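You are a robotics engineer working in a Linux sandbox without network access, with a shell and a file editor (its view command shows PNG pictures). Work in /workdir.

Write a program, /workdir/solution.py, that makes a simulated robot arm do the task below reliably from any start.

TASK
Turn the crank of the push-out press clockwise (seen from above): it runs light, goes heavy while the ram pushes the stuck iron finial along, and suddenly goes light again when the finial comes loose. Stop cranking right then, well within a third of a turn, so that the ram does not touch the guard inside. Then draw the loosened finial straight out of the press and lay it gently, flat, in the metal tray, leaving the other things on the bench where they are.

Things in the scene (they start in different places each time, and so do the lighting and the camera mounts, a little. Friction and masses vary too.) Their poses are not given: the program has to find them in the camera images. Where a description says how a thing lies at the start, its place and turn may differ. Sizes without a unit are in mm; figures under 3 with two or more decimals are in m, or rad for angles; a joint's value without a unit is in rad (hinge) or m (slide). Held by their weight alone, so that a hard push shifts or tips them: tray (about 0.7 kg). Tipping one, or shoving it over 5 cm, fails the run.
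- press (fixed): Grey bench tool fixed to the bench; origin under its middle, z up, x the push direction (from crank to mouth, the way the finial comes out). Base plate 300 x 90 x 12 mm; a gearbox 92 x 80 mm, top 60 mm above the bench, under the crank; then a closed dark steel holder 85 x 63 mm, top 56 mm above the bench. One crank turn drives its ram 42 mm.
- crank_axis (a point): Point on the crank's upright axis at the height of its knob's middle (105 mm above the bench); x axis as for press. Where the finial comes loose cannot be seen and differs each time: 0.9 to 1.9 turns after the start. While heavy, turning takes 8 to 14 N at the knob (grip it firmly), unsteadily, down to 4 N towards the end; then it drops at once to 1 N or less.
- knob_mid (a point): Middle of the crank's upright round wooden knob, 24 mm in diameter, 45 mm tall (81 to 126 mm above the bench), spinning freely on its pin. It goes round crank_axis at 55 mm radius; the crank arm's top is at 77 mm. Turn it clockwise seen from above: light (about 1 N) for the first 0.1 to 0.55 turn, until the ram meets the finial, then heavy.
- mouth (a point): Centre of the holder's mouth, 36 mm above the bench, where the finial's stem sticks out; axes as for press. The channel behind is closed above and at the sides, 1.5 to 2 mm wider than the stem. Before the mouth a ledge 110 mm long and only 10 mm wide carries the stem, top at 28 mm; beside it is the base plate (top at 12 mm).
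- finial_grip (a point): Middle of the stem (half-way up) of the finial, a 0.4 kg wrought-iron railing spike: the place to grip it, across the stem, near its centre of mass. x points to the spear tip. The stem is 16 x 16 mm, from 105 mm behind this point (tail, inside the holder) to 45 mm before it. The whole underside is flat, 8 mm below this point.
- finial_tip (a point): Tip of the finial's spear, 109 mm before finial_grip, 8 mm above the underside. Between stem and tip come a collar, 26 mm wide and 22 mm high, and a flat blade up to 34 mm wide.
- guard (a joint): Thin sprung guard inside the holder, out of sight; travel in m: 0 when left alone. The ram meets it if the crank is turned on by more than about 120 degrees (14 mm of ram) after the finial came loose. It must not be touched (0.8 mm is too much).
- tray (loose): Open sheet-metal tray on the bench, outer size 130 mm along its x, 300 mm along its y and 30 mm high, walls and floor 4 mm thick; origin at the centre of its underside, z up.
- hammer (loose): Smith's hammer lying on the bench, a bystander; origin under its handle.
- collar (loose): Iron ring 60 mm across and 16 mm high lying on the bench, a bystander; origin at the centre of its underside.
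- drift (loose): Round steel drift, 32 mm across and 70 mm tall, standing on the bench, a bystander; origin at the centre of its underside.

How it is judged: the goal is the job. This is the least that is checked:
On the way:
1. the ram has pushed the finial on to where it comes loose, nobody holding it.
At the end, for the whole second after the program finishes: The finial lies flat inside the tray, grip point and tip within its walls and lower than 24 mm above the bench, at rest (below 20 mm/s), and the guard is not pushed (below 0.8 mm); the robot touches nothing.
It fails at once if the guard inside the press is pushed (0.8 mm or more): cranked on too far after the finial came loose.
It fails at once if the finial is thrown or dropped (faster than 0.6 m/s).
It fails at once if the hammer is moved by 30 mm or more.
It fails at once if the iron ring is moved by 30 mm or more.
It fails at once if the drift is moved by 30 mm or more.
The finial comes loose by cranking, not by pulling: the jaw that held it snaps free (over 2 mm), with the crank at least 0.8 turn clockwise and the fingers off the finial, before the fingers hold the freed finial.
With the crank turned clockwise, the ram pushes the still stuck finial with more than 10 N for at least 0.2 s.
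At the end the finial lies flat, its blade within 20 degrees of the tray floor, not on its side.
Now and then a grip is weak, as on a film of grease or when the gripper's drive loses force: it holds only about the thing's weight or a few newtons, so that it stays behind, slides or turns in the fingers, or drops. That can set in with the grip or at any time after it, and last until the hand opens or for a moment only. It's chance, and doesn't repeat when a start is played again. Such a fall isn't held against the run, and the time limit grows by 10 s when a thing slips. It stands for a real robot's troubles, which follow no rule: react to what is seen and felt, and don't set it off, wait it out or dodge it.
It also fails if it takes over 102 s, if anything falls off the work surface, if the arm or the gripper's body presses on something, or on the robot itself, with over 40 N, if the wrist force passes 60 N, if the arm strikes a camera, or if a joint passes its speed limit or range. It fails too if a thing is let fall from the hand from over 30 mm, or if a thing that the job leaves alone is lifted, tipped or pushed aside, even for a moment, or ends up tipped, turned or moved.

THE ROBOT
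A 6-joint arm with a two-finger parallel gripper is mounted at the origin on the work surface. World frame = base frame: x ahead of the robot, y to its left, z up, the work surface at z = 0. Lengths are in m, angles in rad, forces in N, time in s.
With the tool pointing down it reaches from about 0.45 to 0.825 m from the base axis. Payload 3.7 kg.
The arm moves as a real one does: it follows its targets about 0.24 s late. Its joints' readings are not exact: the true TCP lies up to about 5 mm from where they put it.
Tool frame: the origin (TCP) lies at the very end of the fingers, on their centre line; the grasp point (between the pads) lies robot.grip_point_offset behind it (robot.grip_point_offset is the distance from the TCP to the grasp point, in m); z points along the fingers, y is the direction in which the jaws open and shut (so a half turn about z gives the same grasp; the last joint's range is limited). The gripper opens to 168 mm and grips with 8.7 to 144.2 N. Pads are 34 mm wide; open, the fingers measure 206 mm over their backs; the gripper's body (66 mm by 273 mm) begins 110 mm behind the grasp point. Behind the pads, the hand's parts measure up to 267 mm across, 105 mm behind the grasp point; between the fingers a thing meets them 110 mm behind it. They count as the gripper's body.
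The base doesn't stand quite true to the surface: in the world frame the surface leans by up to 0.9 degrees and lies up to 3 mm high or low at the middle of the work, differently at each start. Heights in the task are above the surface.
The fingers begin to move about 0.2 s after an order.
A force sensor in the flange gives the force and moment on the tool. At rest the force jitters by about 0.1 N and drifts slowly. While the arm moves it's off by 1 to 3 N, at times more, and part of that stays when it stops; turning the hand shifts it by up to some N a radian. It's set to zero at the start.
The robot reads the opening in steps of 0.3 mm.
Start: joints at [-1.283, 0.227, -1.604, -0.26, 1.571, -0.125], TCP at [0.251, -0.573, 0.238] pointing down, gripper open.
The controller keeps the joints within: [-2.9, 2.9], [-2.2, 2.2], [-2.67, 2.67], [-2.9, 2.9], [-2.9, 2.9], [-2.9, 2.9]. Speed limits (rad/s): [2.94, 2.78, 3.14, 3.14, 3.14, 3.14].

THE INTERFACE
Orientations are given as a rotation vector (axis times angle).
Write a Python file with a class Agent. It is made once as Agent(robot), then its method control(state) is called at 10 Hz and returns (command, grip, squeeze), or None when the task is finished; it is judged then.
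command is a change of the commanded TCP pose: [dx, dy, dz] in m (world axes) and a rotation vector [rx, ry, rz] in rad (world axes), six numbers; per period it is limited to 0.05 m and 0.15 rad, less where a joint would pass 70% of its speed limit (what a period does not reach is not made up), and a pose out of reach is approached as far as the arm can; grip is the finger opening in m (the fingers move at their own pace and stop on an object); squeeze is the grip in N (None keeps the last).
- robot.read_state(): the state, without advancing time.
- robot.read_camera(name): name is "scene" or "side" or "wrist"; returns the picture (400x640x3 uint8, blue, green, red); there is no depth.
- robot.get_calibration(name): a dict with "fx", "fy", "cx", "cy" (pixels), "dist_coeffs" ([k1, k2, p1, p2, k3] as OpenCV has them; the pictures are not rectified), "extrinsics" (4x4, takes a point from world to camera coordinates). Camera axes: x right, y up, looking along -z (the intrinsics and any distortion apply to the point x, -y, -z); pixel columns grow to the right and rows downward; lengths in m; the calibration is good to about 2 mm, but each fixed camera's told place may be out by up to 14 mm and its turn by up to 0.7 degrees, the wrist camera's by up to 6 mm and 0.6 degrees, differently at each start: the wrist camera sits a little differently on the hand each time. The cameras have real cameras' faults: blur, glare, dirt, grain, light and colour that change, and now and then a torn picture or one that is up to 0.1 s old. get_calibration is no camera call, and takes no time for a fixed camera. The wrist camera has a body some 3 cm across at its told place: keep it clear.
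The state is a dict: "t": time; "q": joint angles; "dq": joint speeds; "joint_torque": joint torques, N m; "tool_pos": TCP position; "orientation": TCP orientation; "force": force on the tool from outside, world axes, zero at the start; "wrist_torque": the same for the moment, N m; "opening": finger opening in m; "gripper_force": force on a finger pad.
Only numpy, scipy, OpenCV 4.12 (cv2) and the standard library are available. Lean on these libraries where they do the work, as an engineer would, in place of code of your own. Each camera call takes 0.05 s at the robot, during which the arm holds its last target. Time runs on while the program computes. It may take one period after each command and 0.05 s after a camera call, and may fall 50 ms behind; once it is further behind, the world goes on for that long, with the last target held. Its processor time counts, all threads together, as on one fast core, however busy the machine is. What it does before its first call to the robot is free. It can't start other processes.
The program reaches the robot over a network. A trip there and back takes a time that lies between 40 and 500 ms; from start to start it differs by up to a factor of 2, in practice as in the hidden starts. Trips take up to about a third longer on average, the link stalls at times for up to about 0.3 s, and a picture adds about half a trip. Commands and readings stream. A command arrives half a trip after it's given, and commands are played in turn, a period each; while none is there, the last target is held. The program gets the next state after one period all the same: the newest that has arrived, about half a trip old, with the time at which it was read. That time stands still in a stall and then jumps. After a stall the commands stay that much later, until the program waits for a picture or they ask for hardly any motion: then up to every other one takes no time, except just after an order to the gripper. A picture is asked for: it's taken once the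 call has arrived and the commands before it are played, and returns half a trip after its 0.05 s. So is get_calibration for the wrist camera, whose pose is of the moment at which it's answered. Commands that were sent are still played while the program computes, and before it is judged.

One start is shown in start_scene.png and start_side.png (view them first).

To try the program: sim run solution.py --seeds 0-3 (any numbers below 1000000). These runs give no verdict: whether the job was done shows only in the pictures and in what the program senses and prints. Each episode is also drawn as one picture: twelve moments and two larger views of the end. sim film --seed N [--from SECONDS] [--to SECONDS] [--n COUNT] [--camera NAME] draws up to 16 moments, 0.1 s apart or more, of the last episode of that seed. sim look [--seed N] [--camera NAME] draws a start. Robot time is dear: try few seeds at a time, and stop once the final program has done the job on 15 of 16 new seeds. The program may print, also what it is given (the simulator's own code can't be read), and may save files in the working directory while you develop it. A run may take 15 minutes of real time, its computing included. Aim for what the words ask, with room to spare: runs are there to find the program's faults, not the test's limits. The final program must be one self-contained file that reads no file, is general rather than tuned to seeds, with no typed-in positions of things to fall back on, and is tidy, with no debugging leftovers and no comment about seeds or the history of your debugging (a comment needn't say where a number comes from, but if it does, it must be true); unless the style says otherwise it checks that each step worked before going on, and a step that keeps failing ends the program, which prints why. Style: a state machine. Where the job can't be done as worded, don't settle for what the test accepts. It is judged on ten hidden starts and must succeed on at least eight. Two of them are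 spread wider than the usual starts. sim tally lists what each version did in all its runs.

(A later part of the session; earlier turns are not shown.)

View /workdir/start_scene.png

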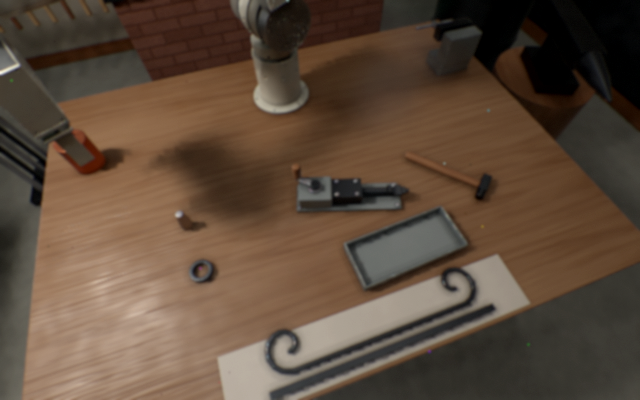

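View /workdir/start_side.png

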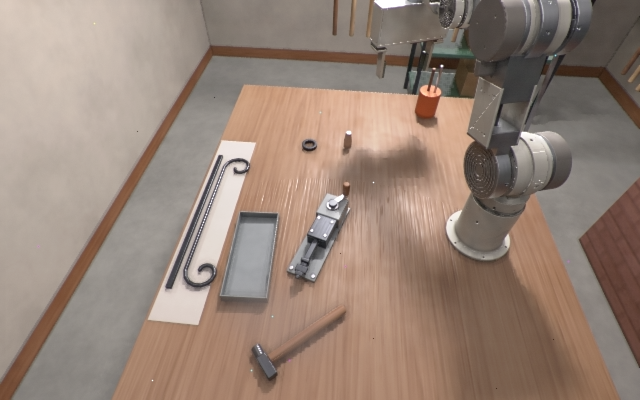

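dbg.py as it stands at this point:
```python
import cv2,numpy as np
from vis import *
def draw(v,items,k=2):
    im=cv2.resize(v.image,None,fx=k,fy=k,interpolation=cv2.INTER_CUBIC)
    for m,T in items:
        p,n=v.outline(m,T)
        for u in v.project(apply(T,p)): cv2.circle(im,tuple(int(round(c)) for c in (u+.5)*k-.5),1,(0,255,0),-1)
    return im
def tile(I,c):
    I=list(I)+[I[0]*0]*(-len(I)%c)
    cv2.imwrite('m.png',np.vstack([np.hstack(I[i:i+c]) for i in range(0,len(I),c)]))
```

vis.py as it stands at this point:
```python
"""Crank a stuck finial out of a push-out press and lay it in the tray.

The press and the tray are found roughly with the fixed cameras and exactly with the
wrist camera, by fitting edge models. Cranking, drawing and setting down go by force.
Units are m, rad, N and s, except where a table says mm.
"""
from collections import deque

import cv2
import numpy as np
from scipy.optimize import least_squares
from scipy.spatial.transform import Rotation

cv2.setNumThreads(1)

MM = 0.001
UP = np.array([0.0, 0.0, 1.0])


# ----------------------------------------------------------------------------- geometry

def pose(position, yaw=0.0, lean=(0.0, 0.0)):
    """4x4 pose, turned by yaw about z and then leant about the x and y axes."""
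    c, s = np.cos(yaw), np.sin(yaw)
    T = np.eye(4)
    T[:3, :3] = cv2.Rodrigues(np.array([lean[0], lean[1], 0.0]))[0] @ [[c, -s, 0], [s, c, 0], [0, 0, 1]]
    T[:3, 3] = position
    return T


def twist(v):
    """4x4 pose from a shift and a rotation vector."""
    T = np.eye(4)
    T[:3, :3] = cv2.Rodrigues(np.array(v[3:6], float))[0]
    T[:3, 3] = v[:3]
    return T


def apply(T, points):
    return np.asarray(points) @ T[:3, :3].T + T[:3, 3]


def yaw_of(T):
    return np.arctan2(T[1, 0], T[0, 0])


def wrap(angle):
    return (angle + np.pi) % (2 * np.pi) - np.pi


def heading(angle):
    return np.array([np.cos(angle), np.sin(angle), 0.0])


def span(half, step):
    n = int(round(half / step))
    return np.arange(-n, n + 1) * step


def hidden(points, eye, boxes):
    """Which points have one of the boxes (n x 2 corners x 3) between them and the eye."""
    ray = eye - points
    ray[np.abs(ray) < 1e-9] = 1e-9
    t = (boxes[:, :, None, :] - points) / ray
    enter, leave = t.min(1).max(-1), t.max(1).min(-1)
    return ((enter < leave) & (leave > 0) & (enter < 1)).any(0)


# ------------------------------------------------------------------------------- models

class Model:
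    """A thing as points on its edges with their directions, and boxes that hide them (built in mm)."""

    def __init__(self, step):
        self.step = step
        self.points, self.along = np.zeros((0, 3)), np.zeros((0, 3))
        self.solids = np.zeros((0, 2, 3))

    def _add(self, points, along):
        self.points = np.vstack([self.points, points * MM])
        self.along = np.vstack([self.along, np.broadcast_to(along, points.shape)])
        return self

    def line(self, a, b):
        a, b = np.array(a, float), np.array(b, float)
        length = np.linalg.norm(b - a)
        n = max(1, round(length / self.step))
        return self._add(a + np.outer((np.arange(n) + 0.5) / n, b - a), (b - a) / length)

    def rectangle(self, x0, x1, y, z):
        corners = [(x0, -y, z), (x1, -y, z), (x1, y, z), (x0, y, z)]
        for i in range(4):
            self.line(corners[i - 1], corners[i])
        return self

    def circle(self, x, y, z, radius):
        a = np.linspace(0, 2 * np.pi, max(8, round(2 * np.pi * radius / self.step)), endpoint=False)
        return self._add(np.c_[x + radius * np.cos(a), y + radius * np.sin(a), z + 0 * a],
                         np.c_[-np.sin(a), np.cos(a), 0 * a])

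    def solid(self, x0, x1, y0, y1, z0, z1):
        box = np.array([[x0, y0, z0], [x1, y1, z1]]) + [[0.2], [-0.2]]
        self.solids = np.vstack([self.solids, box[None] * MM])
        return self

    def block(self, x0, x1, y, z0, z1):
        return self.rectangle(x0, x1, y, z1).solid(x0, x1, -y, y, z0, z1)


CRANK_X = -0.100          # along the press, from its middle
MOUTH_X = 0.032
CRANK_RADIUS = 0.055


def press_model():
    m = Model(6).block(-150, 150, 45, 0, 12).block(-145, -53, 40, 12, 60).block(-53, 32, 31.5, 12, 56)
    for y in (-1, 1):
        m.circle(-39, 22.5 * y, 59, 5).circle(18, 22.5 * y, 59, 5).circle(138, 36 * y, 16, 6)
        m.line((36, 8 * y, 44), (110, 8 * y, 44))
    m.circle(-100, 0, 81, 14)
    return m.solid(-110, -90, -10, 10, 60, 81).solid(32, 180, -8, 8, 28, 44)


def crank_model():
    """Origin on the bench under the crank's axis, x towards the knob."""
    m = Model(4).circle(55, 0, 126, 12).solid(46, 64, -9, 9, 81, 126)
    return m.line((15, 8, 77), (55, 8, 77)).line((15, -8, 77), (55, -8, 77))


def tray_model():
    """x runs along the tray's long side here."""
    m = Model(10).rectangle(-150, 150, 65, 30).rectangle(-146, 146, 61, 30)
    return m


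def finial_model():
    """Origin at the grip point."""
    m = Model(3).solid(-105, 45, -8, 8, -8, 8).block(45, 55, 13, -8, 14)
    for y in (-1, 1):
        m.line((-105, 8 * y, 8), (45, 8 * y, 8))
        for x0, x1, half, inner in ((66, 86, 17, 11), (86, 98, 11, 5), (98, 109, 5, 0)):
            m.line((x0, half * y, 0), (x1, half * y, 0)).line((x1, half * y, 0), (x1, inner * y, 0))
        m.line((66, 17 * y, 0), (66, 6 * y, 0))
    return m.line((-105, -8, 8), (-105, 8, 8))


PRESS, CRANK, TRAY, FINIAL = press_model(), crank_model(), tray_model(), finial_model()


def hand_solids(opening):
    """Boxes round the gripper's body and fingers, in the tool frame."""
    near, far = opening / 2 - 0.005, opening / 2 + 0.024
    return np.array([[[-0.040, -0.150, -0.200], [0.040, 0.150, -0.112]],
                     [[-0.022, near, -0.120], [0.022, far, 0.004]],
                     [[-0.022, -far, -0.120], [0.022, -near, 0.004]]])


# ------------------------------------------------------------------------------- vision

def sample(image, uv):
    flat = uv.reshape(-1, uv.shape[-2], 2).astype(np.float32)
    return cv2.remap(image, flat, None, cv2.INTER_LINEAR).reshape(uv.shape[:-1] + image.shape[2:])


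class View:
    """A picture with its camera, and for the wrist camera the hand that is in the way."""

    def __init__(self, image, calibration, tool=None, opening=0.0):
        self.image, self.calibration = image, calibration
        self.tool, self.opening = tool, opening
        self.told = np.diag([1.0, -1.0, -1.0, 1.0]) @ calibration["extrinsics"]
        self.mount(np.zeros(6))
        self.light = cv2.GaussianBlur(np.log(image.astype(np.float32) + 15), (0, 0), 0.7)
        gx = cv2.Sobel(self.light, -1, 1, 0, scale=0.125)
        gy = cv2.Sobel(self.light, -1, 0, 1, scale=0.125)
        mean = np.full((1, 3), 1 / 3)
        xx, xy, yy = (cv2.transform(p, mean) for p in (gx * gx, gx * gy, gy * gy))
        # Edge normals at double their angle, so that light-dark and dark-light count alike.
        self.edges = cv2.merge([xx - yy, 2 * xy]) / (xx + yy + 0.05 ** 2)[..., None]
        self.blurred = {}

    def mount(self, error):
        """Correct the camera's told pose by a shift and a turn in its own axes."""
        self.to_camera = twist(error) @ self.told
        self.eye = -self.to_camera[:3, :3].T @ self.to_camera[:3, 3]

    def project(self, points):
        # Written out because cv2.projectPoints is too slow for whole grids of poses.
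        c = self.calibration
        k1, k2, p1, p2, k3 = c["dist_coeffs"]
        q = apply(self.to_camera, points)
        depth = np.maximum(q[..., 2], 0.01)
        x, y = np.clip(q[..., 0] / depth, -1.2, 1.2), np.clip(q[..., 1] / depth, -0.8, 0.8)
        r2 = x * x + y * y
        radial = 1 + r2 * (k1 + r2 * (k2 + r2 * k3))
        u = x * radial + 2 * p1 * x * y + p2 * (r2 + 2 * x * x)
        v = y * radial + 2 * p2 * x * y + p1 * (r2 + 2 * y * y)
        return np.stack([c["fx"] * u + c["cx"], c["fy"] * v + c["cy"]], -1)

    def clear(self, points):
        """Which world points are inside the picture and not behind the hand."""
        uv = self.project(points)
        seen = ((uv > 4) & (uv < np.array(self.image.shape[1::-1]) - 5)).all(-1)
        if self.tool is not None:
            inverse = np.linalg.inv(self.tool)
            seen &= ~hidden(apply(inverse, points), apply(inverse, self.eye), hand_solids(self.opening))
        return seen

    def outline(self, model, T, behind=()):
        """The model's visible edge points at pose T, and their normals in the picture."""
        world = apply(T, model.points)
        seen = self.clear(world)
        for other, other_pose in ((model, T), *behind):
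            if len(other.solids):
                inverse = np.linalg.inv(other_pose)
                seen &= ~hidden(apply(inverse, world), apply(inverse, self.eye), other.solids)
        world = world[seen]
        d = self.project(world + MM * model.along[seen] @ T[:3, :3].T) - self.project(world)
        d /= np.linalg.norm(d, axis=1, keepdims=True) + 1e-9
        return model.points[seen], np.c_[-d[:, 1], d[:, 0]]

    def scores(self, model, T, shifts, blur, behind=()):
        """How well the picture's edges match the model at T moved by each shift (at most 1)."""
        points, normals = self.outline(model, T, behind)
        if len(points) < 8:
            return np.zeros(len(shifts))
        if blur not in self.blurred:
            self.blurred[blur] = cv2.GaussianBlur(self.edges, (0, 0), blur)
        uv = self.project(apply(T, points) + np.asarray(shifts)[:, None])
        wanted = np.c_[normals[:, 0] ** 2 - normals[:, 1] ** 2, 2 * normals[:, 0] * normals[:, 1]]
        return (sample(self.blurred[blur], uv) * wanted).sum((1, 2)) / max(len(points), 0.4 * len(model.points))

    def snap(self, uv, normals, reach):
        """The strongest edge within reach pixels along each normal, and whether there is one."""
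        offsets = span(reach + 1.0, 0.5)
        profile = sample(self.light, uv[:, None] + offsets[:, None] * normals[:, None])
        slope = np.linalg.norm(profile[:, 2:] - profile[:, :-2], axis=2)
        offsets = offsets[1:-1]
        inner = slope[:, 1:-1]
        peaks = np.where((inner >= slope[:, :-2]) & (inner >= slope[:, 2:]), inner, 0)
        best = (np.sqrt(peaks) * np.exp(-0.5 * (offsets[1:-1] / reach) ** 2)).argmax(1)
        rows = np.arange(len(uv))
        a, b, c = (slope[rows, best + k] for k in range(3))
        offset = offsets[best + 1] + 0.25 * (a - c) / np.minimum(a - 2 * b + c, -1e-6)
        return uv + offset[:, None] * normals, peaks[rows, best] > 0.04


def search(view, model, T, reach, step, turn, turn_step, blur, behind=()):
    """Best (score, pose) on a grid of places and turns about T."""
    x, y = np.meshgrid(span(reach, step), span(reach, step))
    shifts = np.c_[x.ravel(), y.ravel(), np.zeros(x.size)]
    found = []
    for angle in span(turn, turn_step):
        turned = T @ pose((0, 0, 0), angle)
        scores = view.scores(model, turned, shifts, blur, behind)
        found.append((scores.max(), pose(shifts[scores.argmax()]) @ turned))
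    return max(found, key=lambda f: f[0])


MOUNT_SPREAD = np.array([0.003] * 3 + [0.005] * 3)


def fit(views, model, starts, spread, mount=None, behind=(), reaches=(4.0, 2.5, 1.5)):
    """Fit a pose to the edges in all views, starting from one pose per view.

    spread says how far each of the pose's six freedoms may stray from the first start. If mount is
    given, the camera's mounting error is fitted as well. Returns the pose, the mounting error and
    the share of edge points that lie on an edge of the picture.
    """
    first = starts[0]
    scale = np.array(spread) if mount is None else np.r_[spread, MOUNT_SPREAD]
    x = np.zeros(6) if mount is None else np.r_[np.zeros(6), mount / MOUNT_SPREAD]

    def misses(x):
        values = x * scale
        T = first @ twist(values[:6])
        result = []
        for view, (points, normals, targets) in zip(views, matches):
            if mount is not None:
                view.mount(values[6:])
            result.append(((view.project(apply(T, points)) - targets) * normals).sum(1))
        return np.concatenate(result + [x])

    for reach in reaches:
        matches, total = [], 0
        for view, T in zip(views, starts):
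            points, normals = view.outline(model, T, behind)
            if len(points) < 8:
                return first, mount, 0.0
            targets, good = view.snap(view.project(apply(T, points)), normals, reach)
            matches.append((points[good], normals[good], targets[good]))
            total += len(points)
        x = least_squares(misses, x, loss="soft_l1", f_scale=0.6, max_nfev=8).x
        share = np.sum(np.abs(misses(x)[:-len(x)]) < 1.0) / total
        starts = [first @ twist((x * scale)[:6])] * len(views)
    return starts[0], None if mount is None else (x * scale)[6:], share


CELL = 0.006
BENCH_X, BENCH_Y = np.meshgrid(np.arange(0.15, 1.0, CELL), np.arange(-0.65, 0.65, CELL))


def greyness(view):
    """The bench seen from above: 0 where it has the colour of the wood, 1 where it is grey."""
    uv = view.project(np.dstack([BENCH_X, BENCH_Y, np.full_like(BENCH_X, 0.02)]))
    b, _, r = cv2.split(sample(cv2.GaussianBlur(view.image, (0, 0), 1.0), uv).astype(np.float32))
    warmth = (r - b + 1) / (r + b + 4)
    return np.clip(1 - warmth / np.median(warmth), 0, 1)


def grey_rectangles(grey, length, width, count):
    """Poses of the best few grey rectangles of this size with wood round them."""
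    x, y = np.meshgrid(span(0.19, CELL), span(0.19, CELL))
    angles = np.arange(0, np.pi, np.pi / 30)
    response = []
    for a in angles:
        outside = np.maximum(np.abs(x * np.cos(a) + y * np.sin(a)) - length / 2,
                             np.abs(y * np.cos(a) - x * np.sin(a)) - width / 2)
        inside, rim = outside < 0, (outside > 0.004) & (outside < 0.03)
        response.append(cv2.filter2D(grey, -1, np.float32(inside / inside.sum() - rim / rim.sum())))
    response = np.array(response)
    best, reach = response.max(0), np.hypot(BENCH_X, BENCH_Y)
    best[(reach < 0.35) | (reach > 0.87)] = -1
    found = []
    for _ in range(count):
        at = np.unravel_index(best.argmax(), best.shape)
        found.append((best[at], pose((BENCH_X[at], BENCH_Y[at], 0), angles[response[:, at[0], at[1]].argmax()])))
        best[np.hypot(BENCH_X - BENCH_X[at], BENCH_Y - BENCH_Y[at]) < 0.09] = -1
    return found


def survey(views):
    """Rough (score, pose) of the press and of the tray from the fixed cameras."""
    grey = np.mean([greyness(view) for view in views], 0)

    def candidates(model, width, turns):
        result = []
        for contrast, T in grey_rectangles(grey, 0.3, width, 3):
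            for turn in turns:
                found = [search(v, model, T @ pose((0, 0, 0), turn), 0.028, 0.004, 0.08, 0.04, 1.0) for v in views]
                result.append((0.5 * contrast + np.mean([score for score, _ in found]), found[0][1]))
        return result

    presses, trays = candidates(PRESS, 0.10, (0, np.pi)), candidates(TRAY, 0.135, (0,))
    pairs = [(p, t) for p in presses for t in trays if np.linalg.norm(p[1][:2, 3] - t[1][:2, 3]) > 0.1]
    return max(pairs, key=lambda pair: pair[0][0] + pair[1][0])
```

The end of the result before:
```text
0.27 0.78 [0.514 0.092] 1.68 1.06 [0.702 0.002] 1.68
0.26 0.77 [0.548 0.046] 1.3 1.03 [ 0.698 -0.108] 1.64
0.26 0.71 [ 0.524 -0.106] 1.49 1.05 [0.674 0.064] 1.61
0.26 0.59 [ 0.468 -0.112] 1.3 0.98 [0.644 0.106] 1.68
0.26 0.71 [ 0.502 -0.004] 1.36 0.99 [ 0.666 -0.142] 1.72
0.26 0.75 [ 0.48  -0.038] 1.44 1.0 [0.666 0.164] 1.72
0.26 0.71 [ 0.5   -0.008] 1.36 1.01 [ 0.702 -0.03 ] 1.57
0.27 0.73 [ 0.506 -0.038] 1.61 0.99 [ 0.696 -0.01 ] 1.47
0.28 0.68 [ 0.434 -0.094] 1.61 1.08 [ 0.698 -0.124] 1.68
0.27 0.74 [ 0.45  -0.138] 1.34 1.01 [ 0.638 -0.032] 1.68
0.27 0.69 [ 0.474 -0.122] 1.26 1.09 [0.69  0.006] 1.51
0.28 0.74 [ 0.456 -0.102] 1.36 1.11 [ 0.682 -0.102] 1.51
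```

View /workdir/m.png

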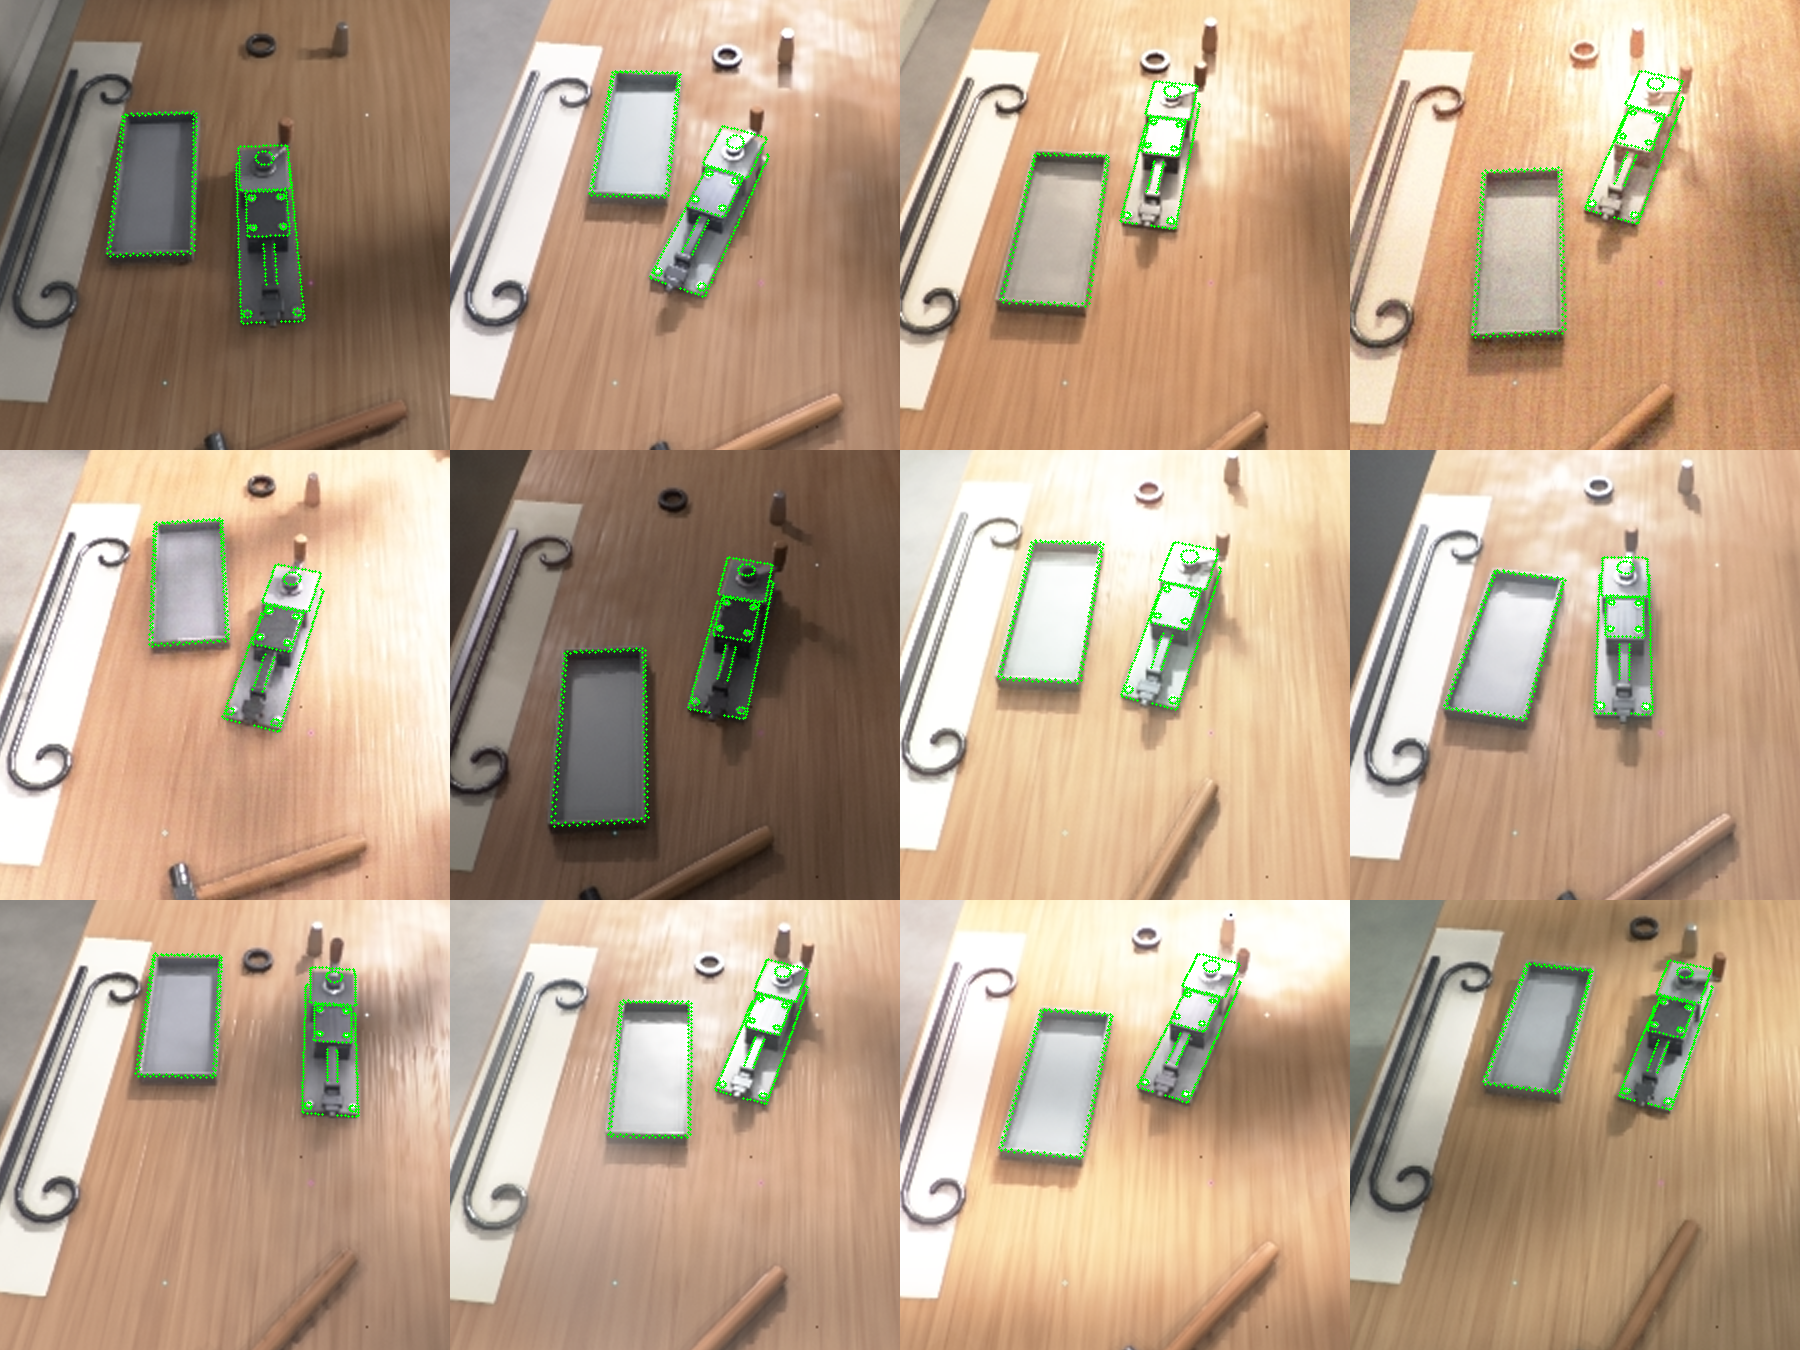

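```bash
cd /workdir; cat > probe3.py <<'E'
import pickle, os
class Agent:
    def __init__(s,robot):
        s.r=robot; s.g=s.run(); s.log=[]
    def control(s,st):
        s.st=st
        return next(s.g,None)
    def snap(s,n):
        im=s.r.read_camera(n); c=s.r.get_calibration(n); st=s.r.read_state()
        s.log.append((n,im,c,st)); return View(im,c)
    def move(s,p,yaw):
        Rt=Rotation.from_rotvec([0,0,yaw])*Rotation.from_rotvec([np.pi,0,0])
        n=int(max(np.linalg.norm(p-s.p)/.03,abs(yaw-s.yaw)/0.12))+1
        for i in range(n):
            Rn=Rotation.from_rotvec([0,0,s.yaw+(yaw-s.yaw)*(i+1)/n])*Rotation.from_rotvec([np.pi,0,0])
            yield np.r_[(p-s.p)/n,(Rn*s.R.inv()).as_rotvec()],0.168,20
            s.R=Rn
        s.p=p; s.yaw=yaw
        for i in range(8):
            yield np.zeros(6),0.168,20
        print(s.st['t'],(s.st['tool_pos']-p).round(4),s.st['q'].round(2),s.st['force'].round(1))
    def run(s):
        s.p=np.array(s.st['tool_pos']); s.R=Rotation.from_rotvec(s.st['orientation']); s.yaw=yaw_of(s.R.as_matrix())
        (_,P),_=survey([s.snap('side'),s.snap('scene')])
        y=yaw_of(P)
        for p,a in (([-.01,0,.23],y-np.pi),([-.02,0,.23],y),([0.04,0,.14],y),([0.05,0.09,.14],y)):
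            yield from s.move(apply(P,p),a)
            s.snap('wrist')
        pickle.dump(s.log,open('d/w%.3f.pkl'%P[0,3],'wb'))
E
cat vis.py probe3.py > run.py; sim run run.py --seeds 1-3 | grep -v drawn
cat > t3.py <<'E'
from dbg import *
import pickle,glob,time
np.set_printoptions(precision=4,suppress=True)
def mk(l):
    st=l[3]
    return View(l[1],l[2],twist(np.r_[st['tool_pos'],st['orientation']]) if l[0]=='wrist' else None,st['opening'])
O=[];S=[]
for f in sorted(glob.glob('d/w*')):
    L=pickle.load(open(f,'rb'));V=[mk(l) for l in L]
    (_,P),(_,Tr)=survey(V[:2]);t=time.process_time()
    st=[]
    for v in V[2:]:
        s,T=search(v,PRESS,P,.036,.004,.08,.02,2.0);s,T=search(v,PRESS,T,.004,.001,.02,.01,0.8);st.append(T);print(s,T[:2,3],yaw_of(T))
    for n in (2,4):
        T,m,sh=fit(V[2:2+n],PRESS,st[:n],[.02,.02,.004,.008,.008,.05],np.zeros(6));print(T[:3,3],T[:3,2],yaw_of(T),m,sh,time.process_time()-t)
    O+=[draw(v,[(PRESS,T)],3)[:960,500:1400] for v in V[2:5]]
    S.append((V[2:],T))
tile(O[:6],3)
pickle.dump(S,open('S.pkl','wb'))
E
OMP_NUM_THREADS=1 python3 t3.py
```

View /workdir/m.png

```text
seed 1: ran (12.25 s, 0.34 s of it while the program computed)
  peaks (forces smoothed over 0.04 s; joint_speed as a share of its limit): {'wrist_N': 3.17, 'joint_speed': 0.37}
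  printed:
    3.8667 [ 0.     -0.0016  0.001 ] [ 0.01 -0.08 -1.96 -0.31  1.57  1.47] [-1.2  0.1 -0.7]
    7.675 [ 0.0005 -0.0004  0.0009] [-0.01 -0.08 -1.96 -0.31  1.57 -1.69] [-3.3  6.8  0.2]
    9.15 [ 0.0006 -0.0008  0.0015] [ 0.1   0.07 -2.11 -0.62  1.57 -1.57] [-3.   6.1  0.5]
    10.6417 [ 0.0003 -0.0005  0.    ] [ 0.13 -0.2  -2.37 -0.6   1.57 -1.55] [-2.7  6.6  0.1]
seed 2: ran (12.96 s, 0.34 s of it while the program computed)
  peaks (forces smoothed over 0.04 s; joint_speed as a share of its limit): {'wrist_N': 3.26, 'joint_speed': 0.37}
  printed:
    3.95 [-0.0002 -0.0016  0.0009] [-0.08  0.   -1.88 -0.31  1.57  1.77] [-0.8 -0.9  0.6]
    7.8667 [ 0.0004 -0.0001  0.0004] [-0.09 -0.01 -1.89 -0.32  1.57 -1.39] [-1.9  2.  -0.3]
    9.525 [ 0.0005 -0.0007  0.0018] [ 0.01  0.18 -1.99 -0.6   1.57 -1.29] [-2.2  0.7  0.1]
    11.175 [ 0.0003 -0.0007 -0.0006] [ 0.08 -0.03 -2.23 -0.62  1.57 -1.21] [-1.3  1.4  0.2]
seed 3: ran (12.16 s, 0.34 s of it while the program computed)
  peaks (forces smoothed over 0.04 s; joint_speed as a share of its limit): {'wrist_N': 3.28, 'joint_speed': 0.37}
  printed:
    3.2917 [-0.0005 -0.0015  0.0006] [-0.37 -0.03 -1.91 -0.31  1.57  1.29] [-0.1 -1.4 -0.7]
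    7.2083 [ 0.0002 -0.0002  0.0003] [-0.38 -0.02 -1.91 -0.31  1.57 -1.87] [-1.8 -1.2 -0.5]
    8.7833 [ 0.0005 -0.0009  0.0014] [-0.27  0.09 -2.1  -0.62  1.57 -1.76] [-2.1 -1.1 -0.4]
    10.425 [ 0.0002 -0.0001 -0.0007] [-0.29 -0.19 -2.37 -0.6   1.57 -1.78] [-2.2 -1.7 -0.8]
3 run
0.681818677387925 [0.527 0.1  ] 1.6755160819145563
0.754916850359038 [0.517 0.09 ] 1.6755160819145563
0.7821361183864051 [0.517 0.09 ] 1.6755160819145563
0.7031991451789791 [0.517 0.089] 1.6655160819145562
[0.5217 0.0936 0.0017] [0.0054 0.0312 0.9995] 1.6732169181533991 [-0.0051  0.0043 -0.0004  0.0007 -0.001   0.0003] 0.8101503759398496 0.17036067499999996
[0.5237 0.0965 0.0018] [-0.0016  0.0233  0.9997] 1.6684157370844757 [-0.0087  0.0054 -0.0004 -0.0031  0.0019 -0.0003] 0.6848484848484848 0.23589443999999993
0.6279447977472251 [ 0.528 -0.1  ] 1.5107963267948965
0.6805357602223051 [ 0.524 -0.103] 1.5007963267948965
0.7354810133559087 [ 0.524 -0.103] 1.5007963267948965
0.7258780725967524 [ 0.525 -0.104] 1.5007963267948965
[ 0.5267 -0.1014 -0.0009] [-0.0176  0.0084  0.9998] 1.5063732162999603 [-0.0013  0.0009  0.0008 -0.0022 -0.0008  0.0001] 0.768172888015717 0.154836639
[ 0.5265 -0.1015  0.    ] [-0.0134  0.0045  0.9999] 1.503731178520906 [-0.0019  0.0009  0.0001 -0.0031  0.0004  0.0005] 0.7544303797468355 0.20956386999999999
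0.6604537609392797 [0.536 0.039] 1.2866370614359173
0.6623117259227741 [0.536 0.027] 1.2766370614359173
0.6467144108242088 [0.535 0.028] 1.2766370614359173
0.44683976272228315 [0.535 0.026] 1.2766370614359173
[0.5362 0.033  0.0006] [-0.0074  0.0082  0.9999] 1.2796309833867159 [-0.0002  0.0043  0.0001 -0.003   0.0037  0.0009] 0.7673956262425448 0.15398831899999998
[ 0.5366  0.0349 -0.0011] [-0.0156 -0.0188  0.9997] 1.2875302605664356 [ 0.0007  0.0021  0.0011 -0.0127  0.001   0.0091] 0.7410358565737052 0.21444771200000012
```

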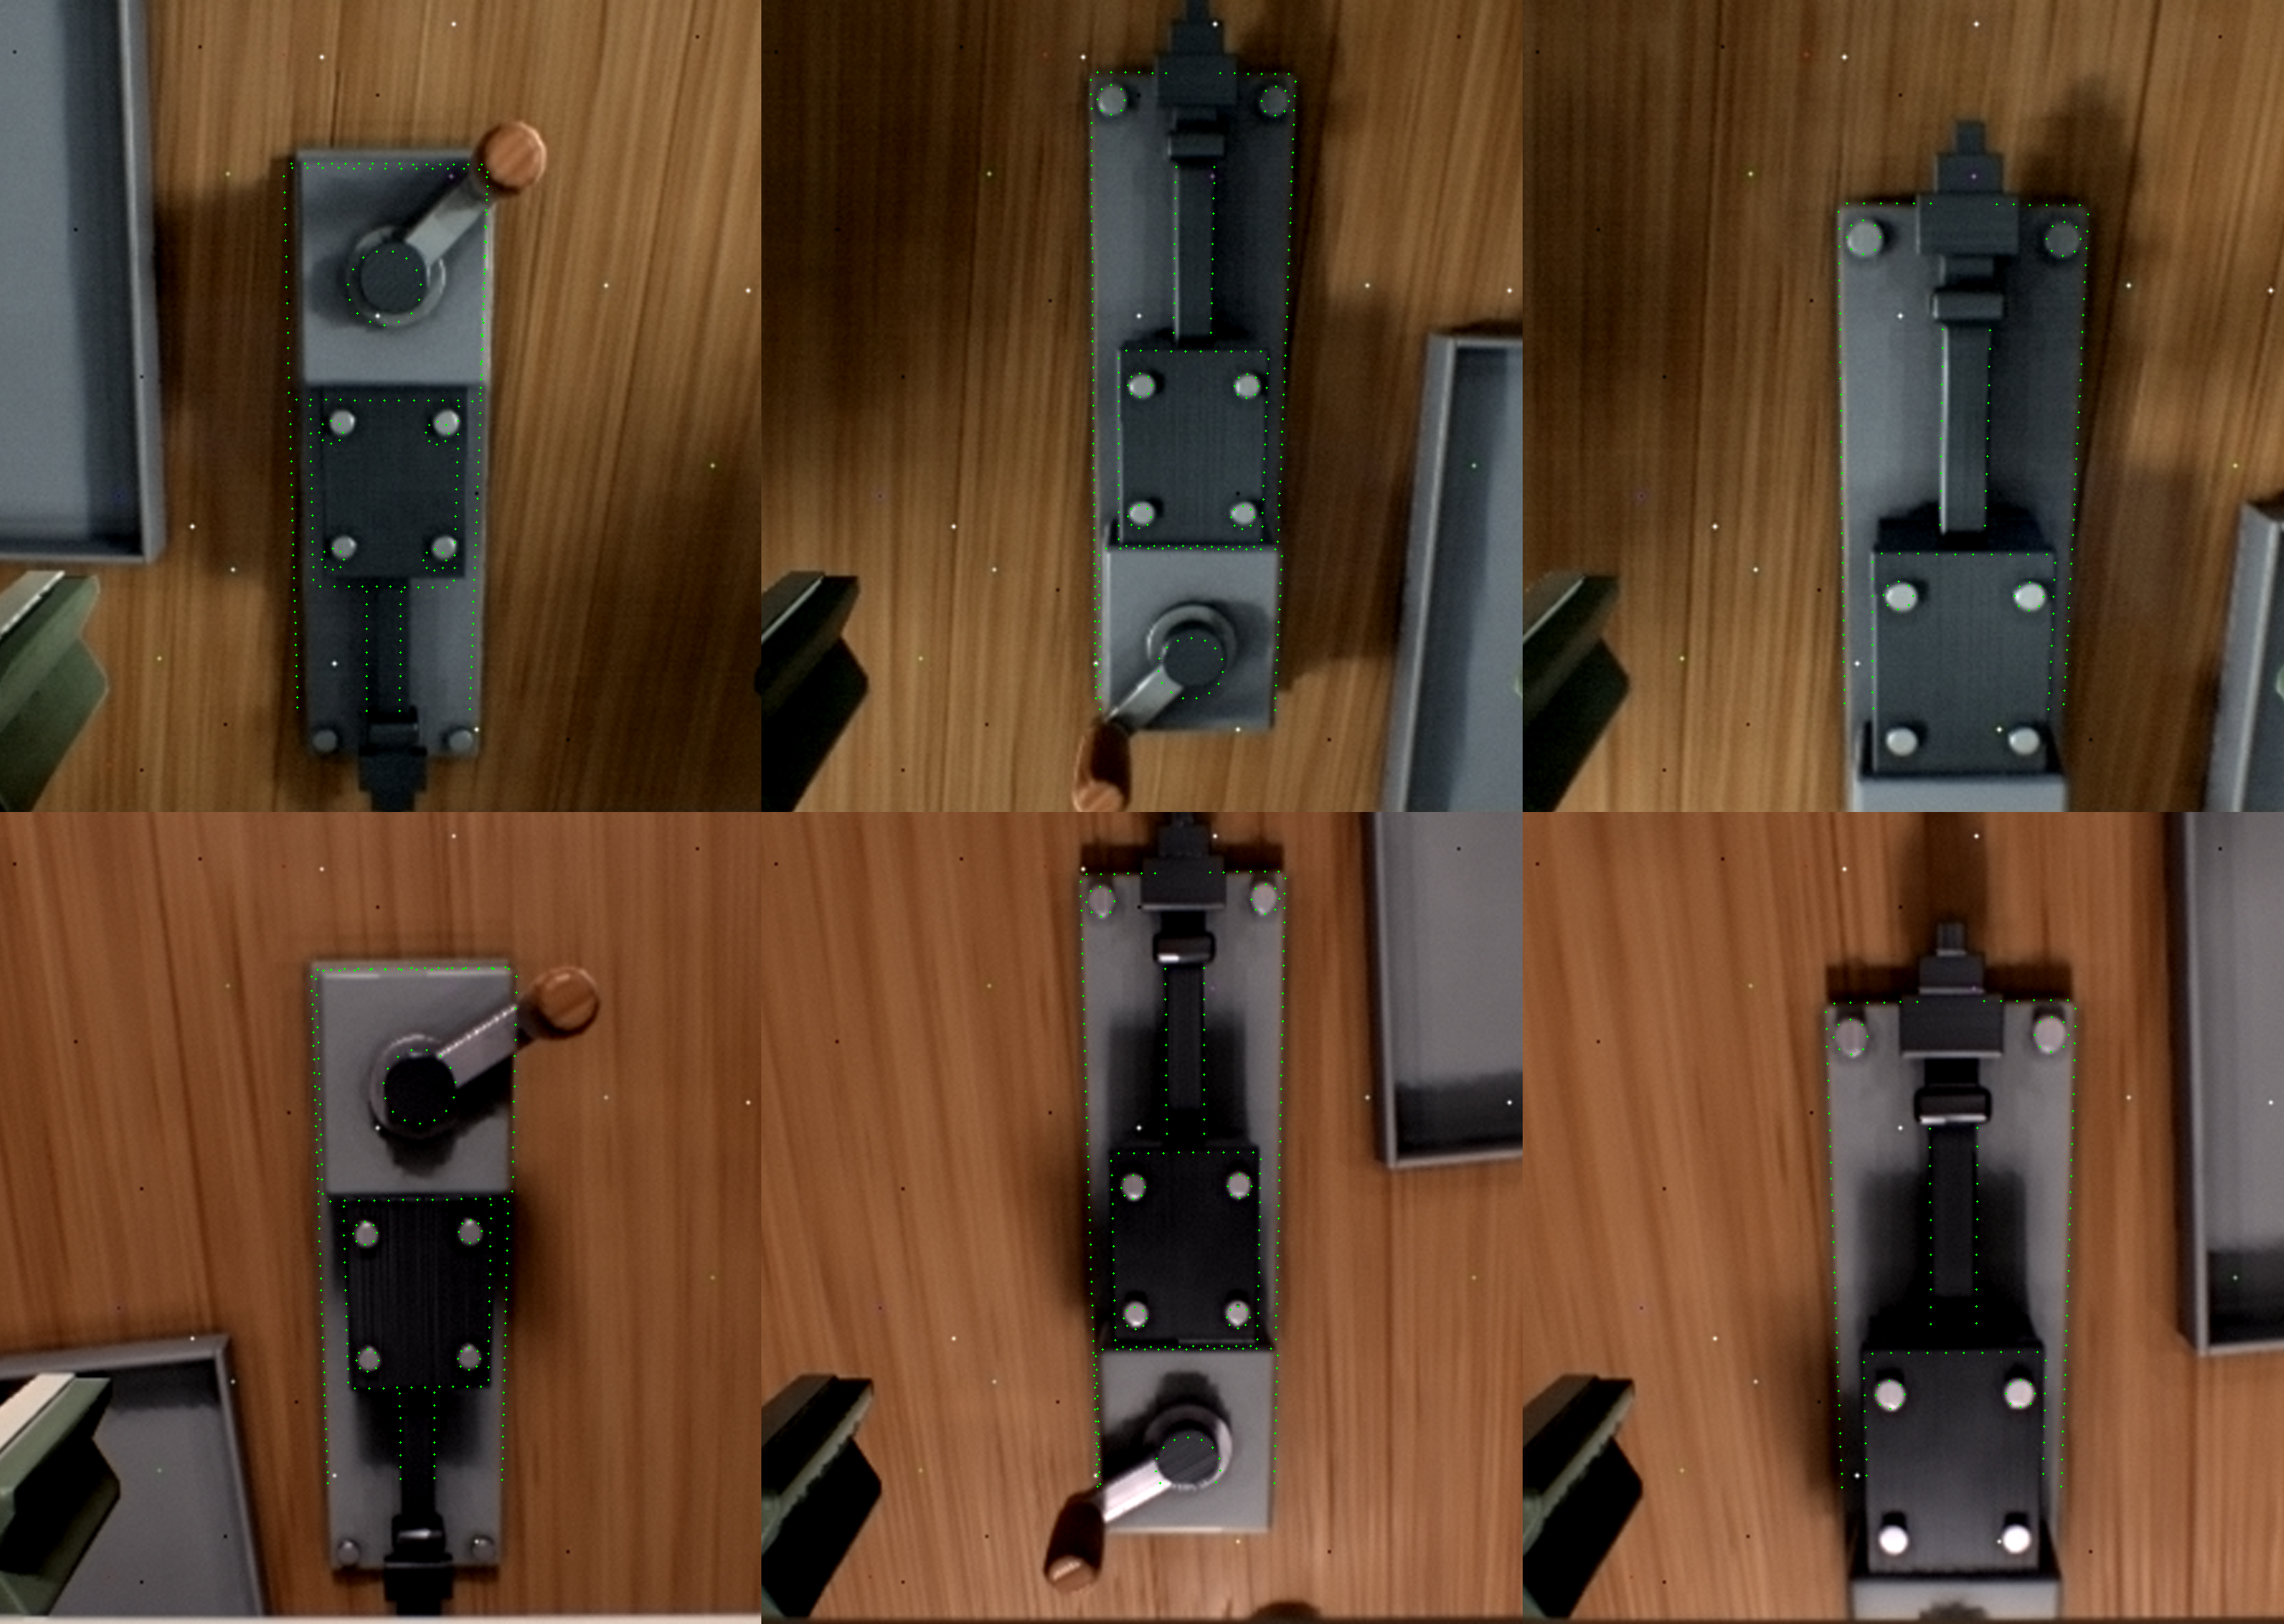

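```bash
cd /workdir; sed -i 's/\[\[-0.040, -0.150, -0.200\], \[0.040, 0.150, -0.112\]\]/[[-0.036, -0.150, -0.200], [0.036, 0.150, -0.118]]/; s/loss="soft_l1", f_scale=0.6, max_nfev=8/loss="soft_l1", f_scale=reach \/ 3, x_scale="jac", ftol=1e-4, max_nfev=25/' vis.py
cat > t4.py <<'E'
from dbg import *
import pickle
np.set_printoptions(precision=2,suppress=True)
S=pickle.load(open('S.pkl','rb'))
names='g0 g1 h1 gy hy b0 b1 by bz br px py pz pr cx cz cr ringz ringr'.split()
p0=np.array([-145,-53,32,40,31.5,-39,18,22.5,59,5,138,36,16,6,-100,81,14,64,20.])
def mdl(p):
    g0,g1,h1,gy,hy,b0,b1,by,bz,br,px,py,pz,pr,cx,cz,cr,rz,rr=p
    m=Model(1e9)
    def L(a,b,n):
        a=np.array(a,float);b=np.array(b,float);m._add(a+np.outer((np.arange(n)+.5)/n,b-a),(b-a)/np.linalg.norm(b-a))
    def Rr(x0,x1,y,z,n):
        c=[(x0,-y,z),(x1,-y,z),(x1,y,z),(x0,y,z)]
        for i in range(4):L(c[i-1],c[i],n)
    def C(x,y,z,r):
        a=np.arange(16)*np.pi/8;m._add(np.c_[x+r*np.cos(a),y+r*np.sin(a),z+0*a],np.c_[-np.sin(a),np.cos(a),0*a])
    Rr(-150,150,45,12,30);Rr(g0,g1,gy,60,15);Rr(g1,h1,hy,56,15)
    for y in(-1,1):C(b0,by*y,bz,br);C(b1,by*y,bz,br);C(px,py*y,pz,pr)
    C(cx,0,cz,cr);C(cx,0,rz,rr)
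    m.solids=PRESS.solids
    return m
VT=[]
for V,T in S:
    for v in V:
        v.mount(np.zeros(6));_,T1=search(v,PRESS,T,.016,.001,.02,.01,.8)
        T1,_,sh=fit([v],PRESS,[T1],[.02,.02,.004,.008,.008,.05]);VT.append([v,T1]);print(sh)
p=p0.copy()
for it in range(4):
    m=mdl(p);M=[]
    for v,T in VT:
        pts,n=v.outline(m,T);idx=np.array([np.where((m.points==q).all(1))[0][0] for q in pts])
        tg,g=v.snap(v.project(apply(T,pts)),n,2.5 if it<2 else 1.5);M.append((idx[g],n[g],tg[g]))
    def res(x):
        P=mdl(p+x[:len(p)]).points
        return np.concatenate([((v.project(apply(T@twist(x[len(p)+6*i:][:6]*1e-3),P[ix]))-tg)*n).sum(1) for i,((v,T),(ix,n,tg)) in enumerate(zip(VT,M))]+[x*.05])
    x=least_squares(res,np.zeros(len(p)+6*len(VT)),loss='soft_l1',f_scale=.4,max_nfev=25).x
    print(np.median(abs(res(x))))
    for i,a in enumerate(VT):a[1]=a[1]@twist(x[len(p)+6*i:][:6]*1e-3)
    p=p+x[:len(p)];print(dict(zip(names,p.round(1).tolist())))
O=[]
for v,T in VT[3::4]+VT[2::4]:
    X,Y=np.meshgrid(np.arange(.02,.2,.0002),np.arange(.04,-.04,-.0002))
    im=sample(v.image,v.project(apply(T,np.dstack([X,Y,X*0+.04]))))
    im=(255*(im/255.)**.55).astype('uint8')
    for x in range(2,20):cv2.line(im,((x-2)*50,0),((x-2)*50,20 if x%5 else 40),(255,255,0))
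    O.append(im)
tile(O,2)
pickle.dump(VT,open('VT.pkl','wb'))
E
OMP_NUM_THREADS=1 python3 t4.py
```

View /workdir/m.png

```text
0.8529411764705882
0.8161764705882353
0.8072289156626506
0.8188976377952756
0.75
0.7789855072463768
0.8313953488372093
0.8120300751879699
0.8132295719844358
0.7969348659003831
0.8376623376623377
0.7014925373134329
0.32516390259656996
{'g0': -145.1, 'g1': -52.9, 'h1': 33.6, 'gy': 39.3, 'hy': 31.4, 'b0': -36.8, 'b1': 18.6, 'by': 22.1, 'bz': 59.9, 'br': 5.3, 'px': 137.9, 'py': 35.1, 'pz': 18.3, 'pr': 5.9, 'cx': -98.1, 'cz': 79.1, 'cr': 14.0, 'ringz': 62.4, 'ringr': 20.0}
0.319193519045636
{'g0': -145.0, 'g1': -52.8, 'h1': 33.8, 'gy': 38.9, 'hy': 31.4, 'b0': -36.6, 'b1': 18.8, 'by': 22.1, 'bz': 59.9, 'br': 5.4, 'px': 137.8, 'py': 35.0, 'pz': 19.0, 'pr': 6.0, 'cx': -97.2, 'cz': 77.5, 'cr': 13.6, 'ringz': 63.7, 'ringr': 19.8}
0.3208142042517714
{'g0': -144.7, 'g1': -52.5, 'h1': 34.0, 'gy': 38.7, 'hy': 31.3, 'b0': -36.3, 'b1': 19.0, 'by': 22.1, 'bz': 60.2, 'br': 5.4, 'px': 137.9, 'py': 35.0, 'pz': 18.7, 'pr': 6.0, 'cx': -96.5, 'cz': 78.4, 'cr': 13.6, 'ringz': 64.7, 'ringr': 19.7}
0.3298028306269888
{'g0': -144.5, 'g1': -52.3, 'h1': 34.1, 'gy': 38.5, 'hy': 31.3, 'b0': -36.1, 'b1': 19.2, 'by': 22.1, 'bz': 60.3, 'br': 5.3, 'px': 138.0, 'py': 35.0, 'pz': 18.6, 'pr': 6.0, 'cx': -96.2, 'cz': 78.6, 'cr': 13.6, 'ringz': 64.7, 'ringr': 19.7}
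```

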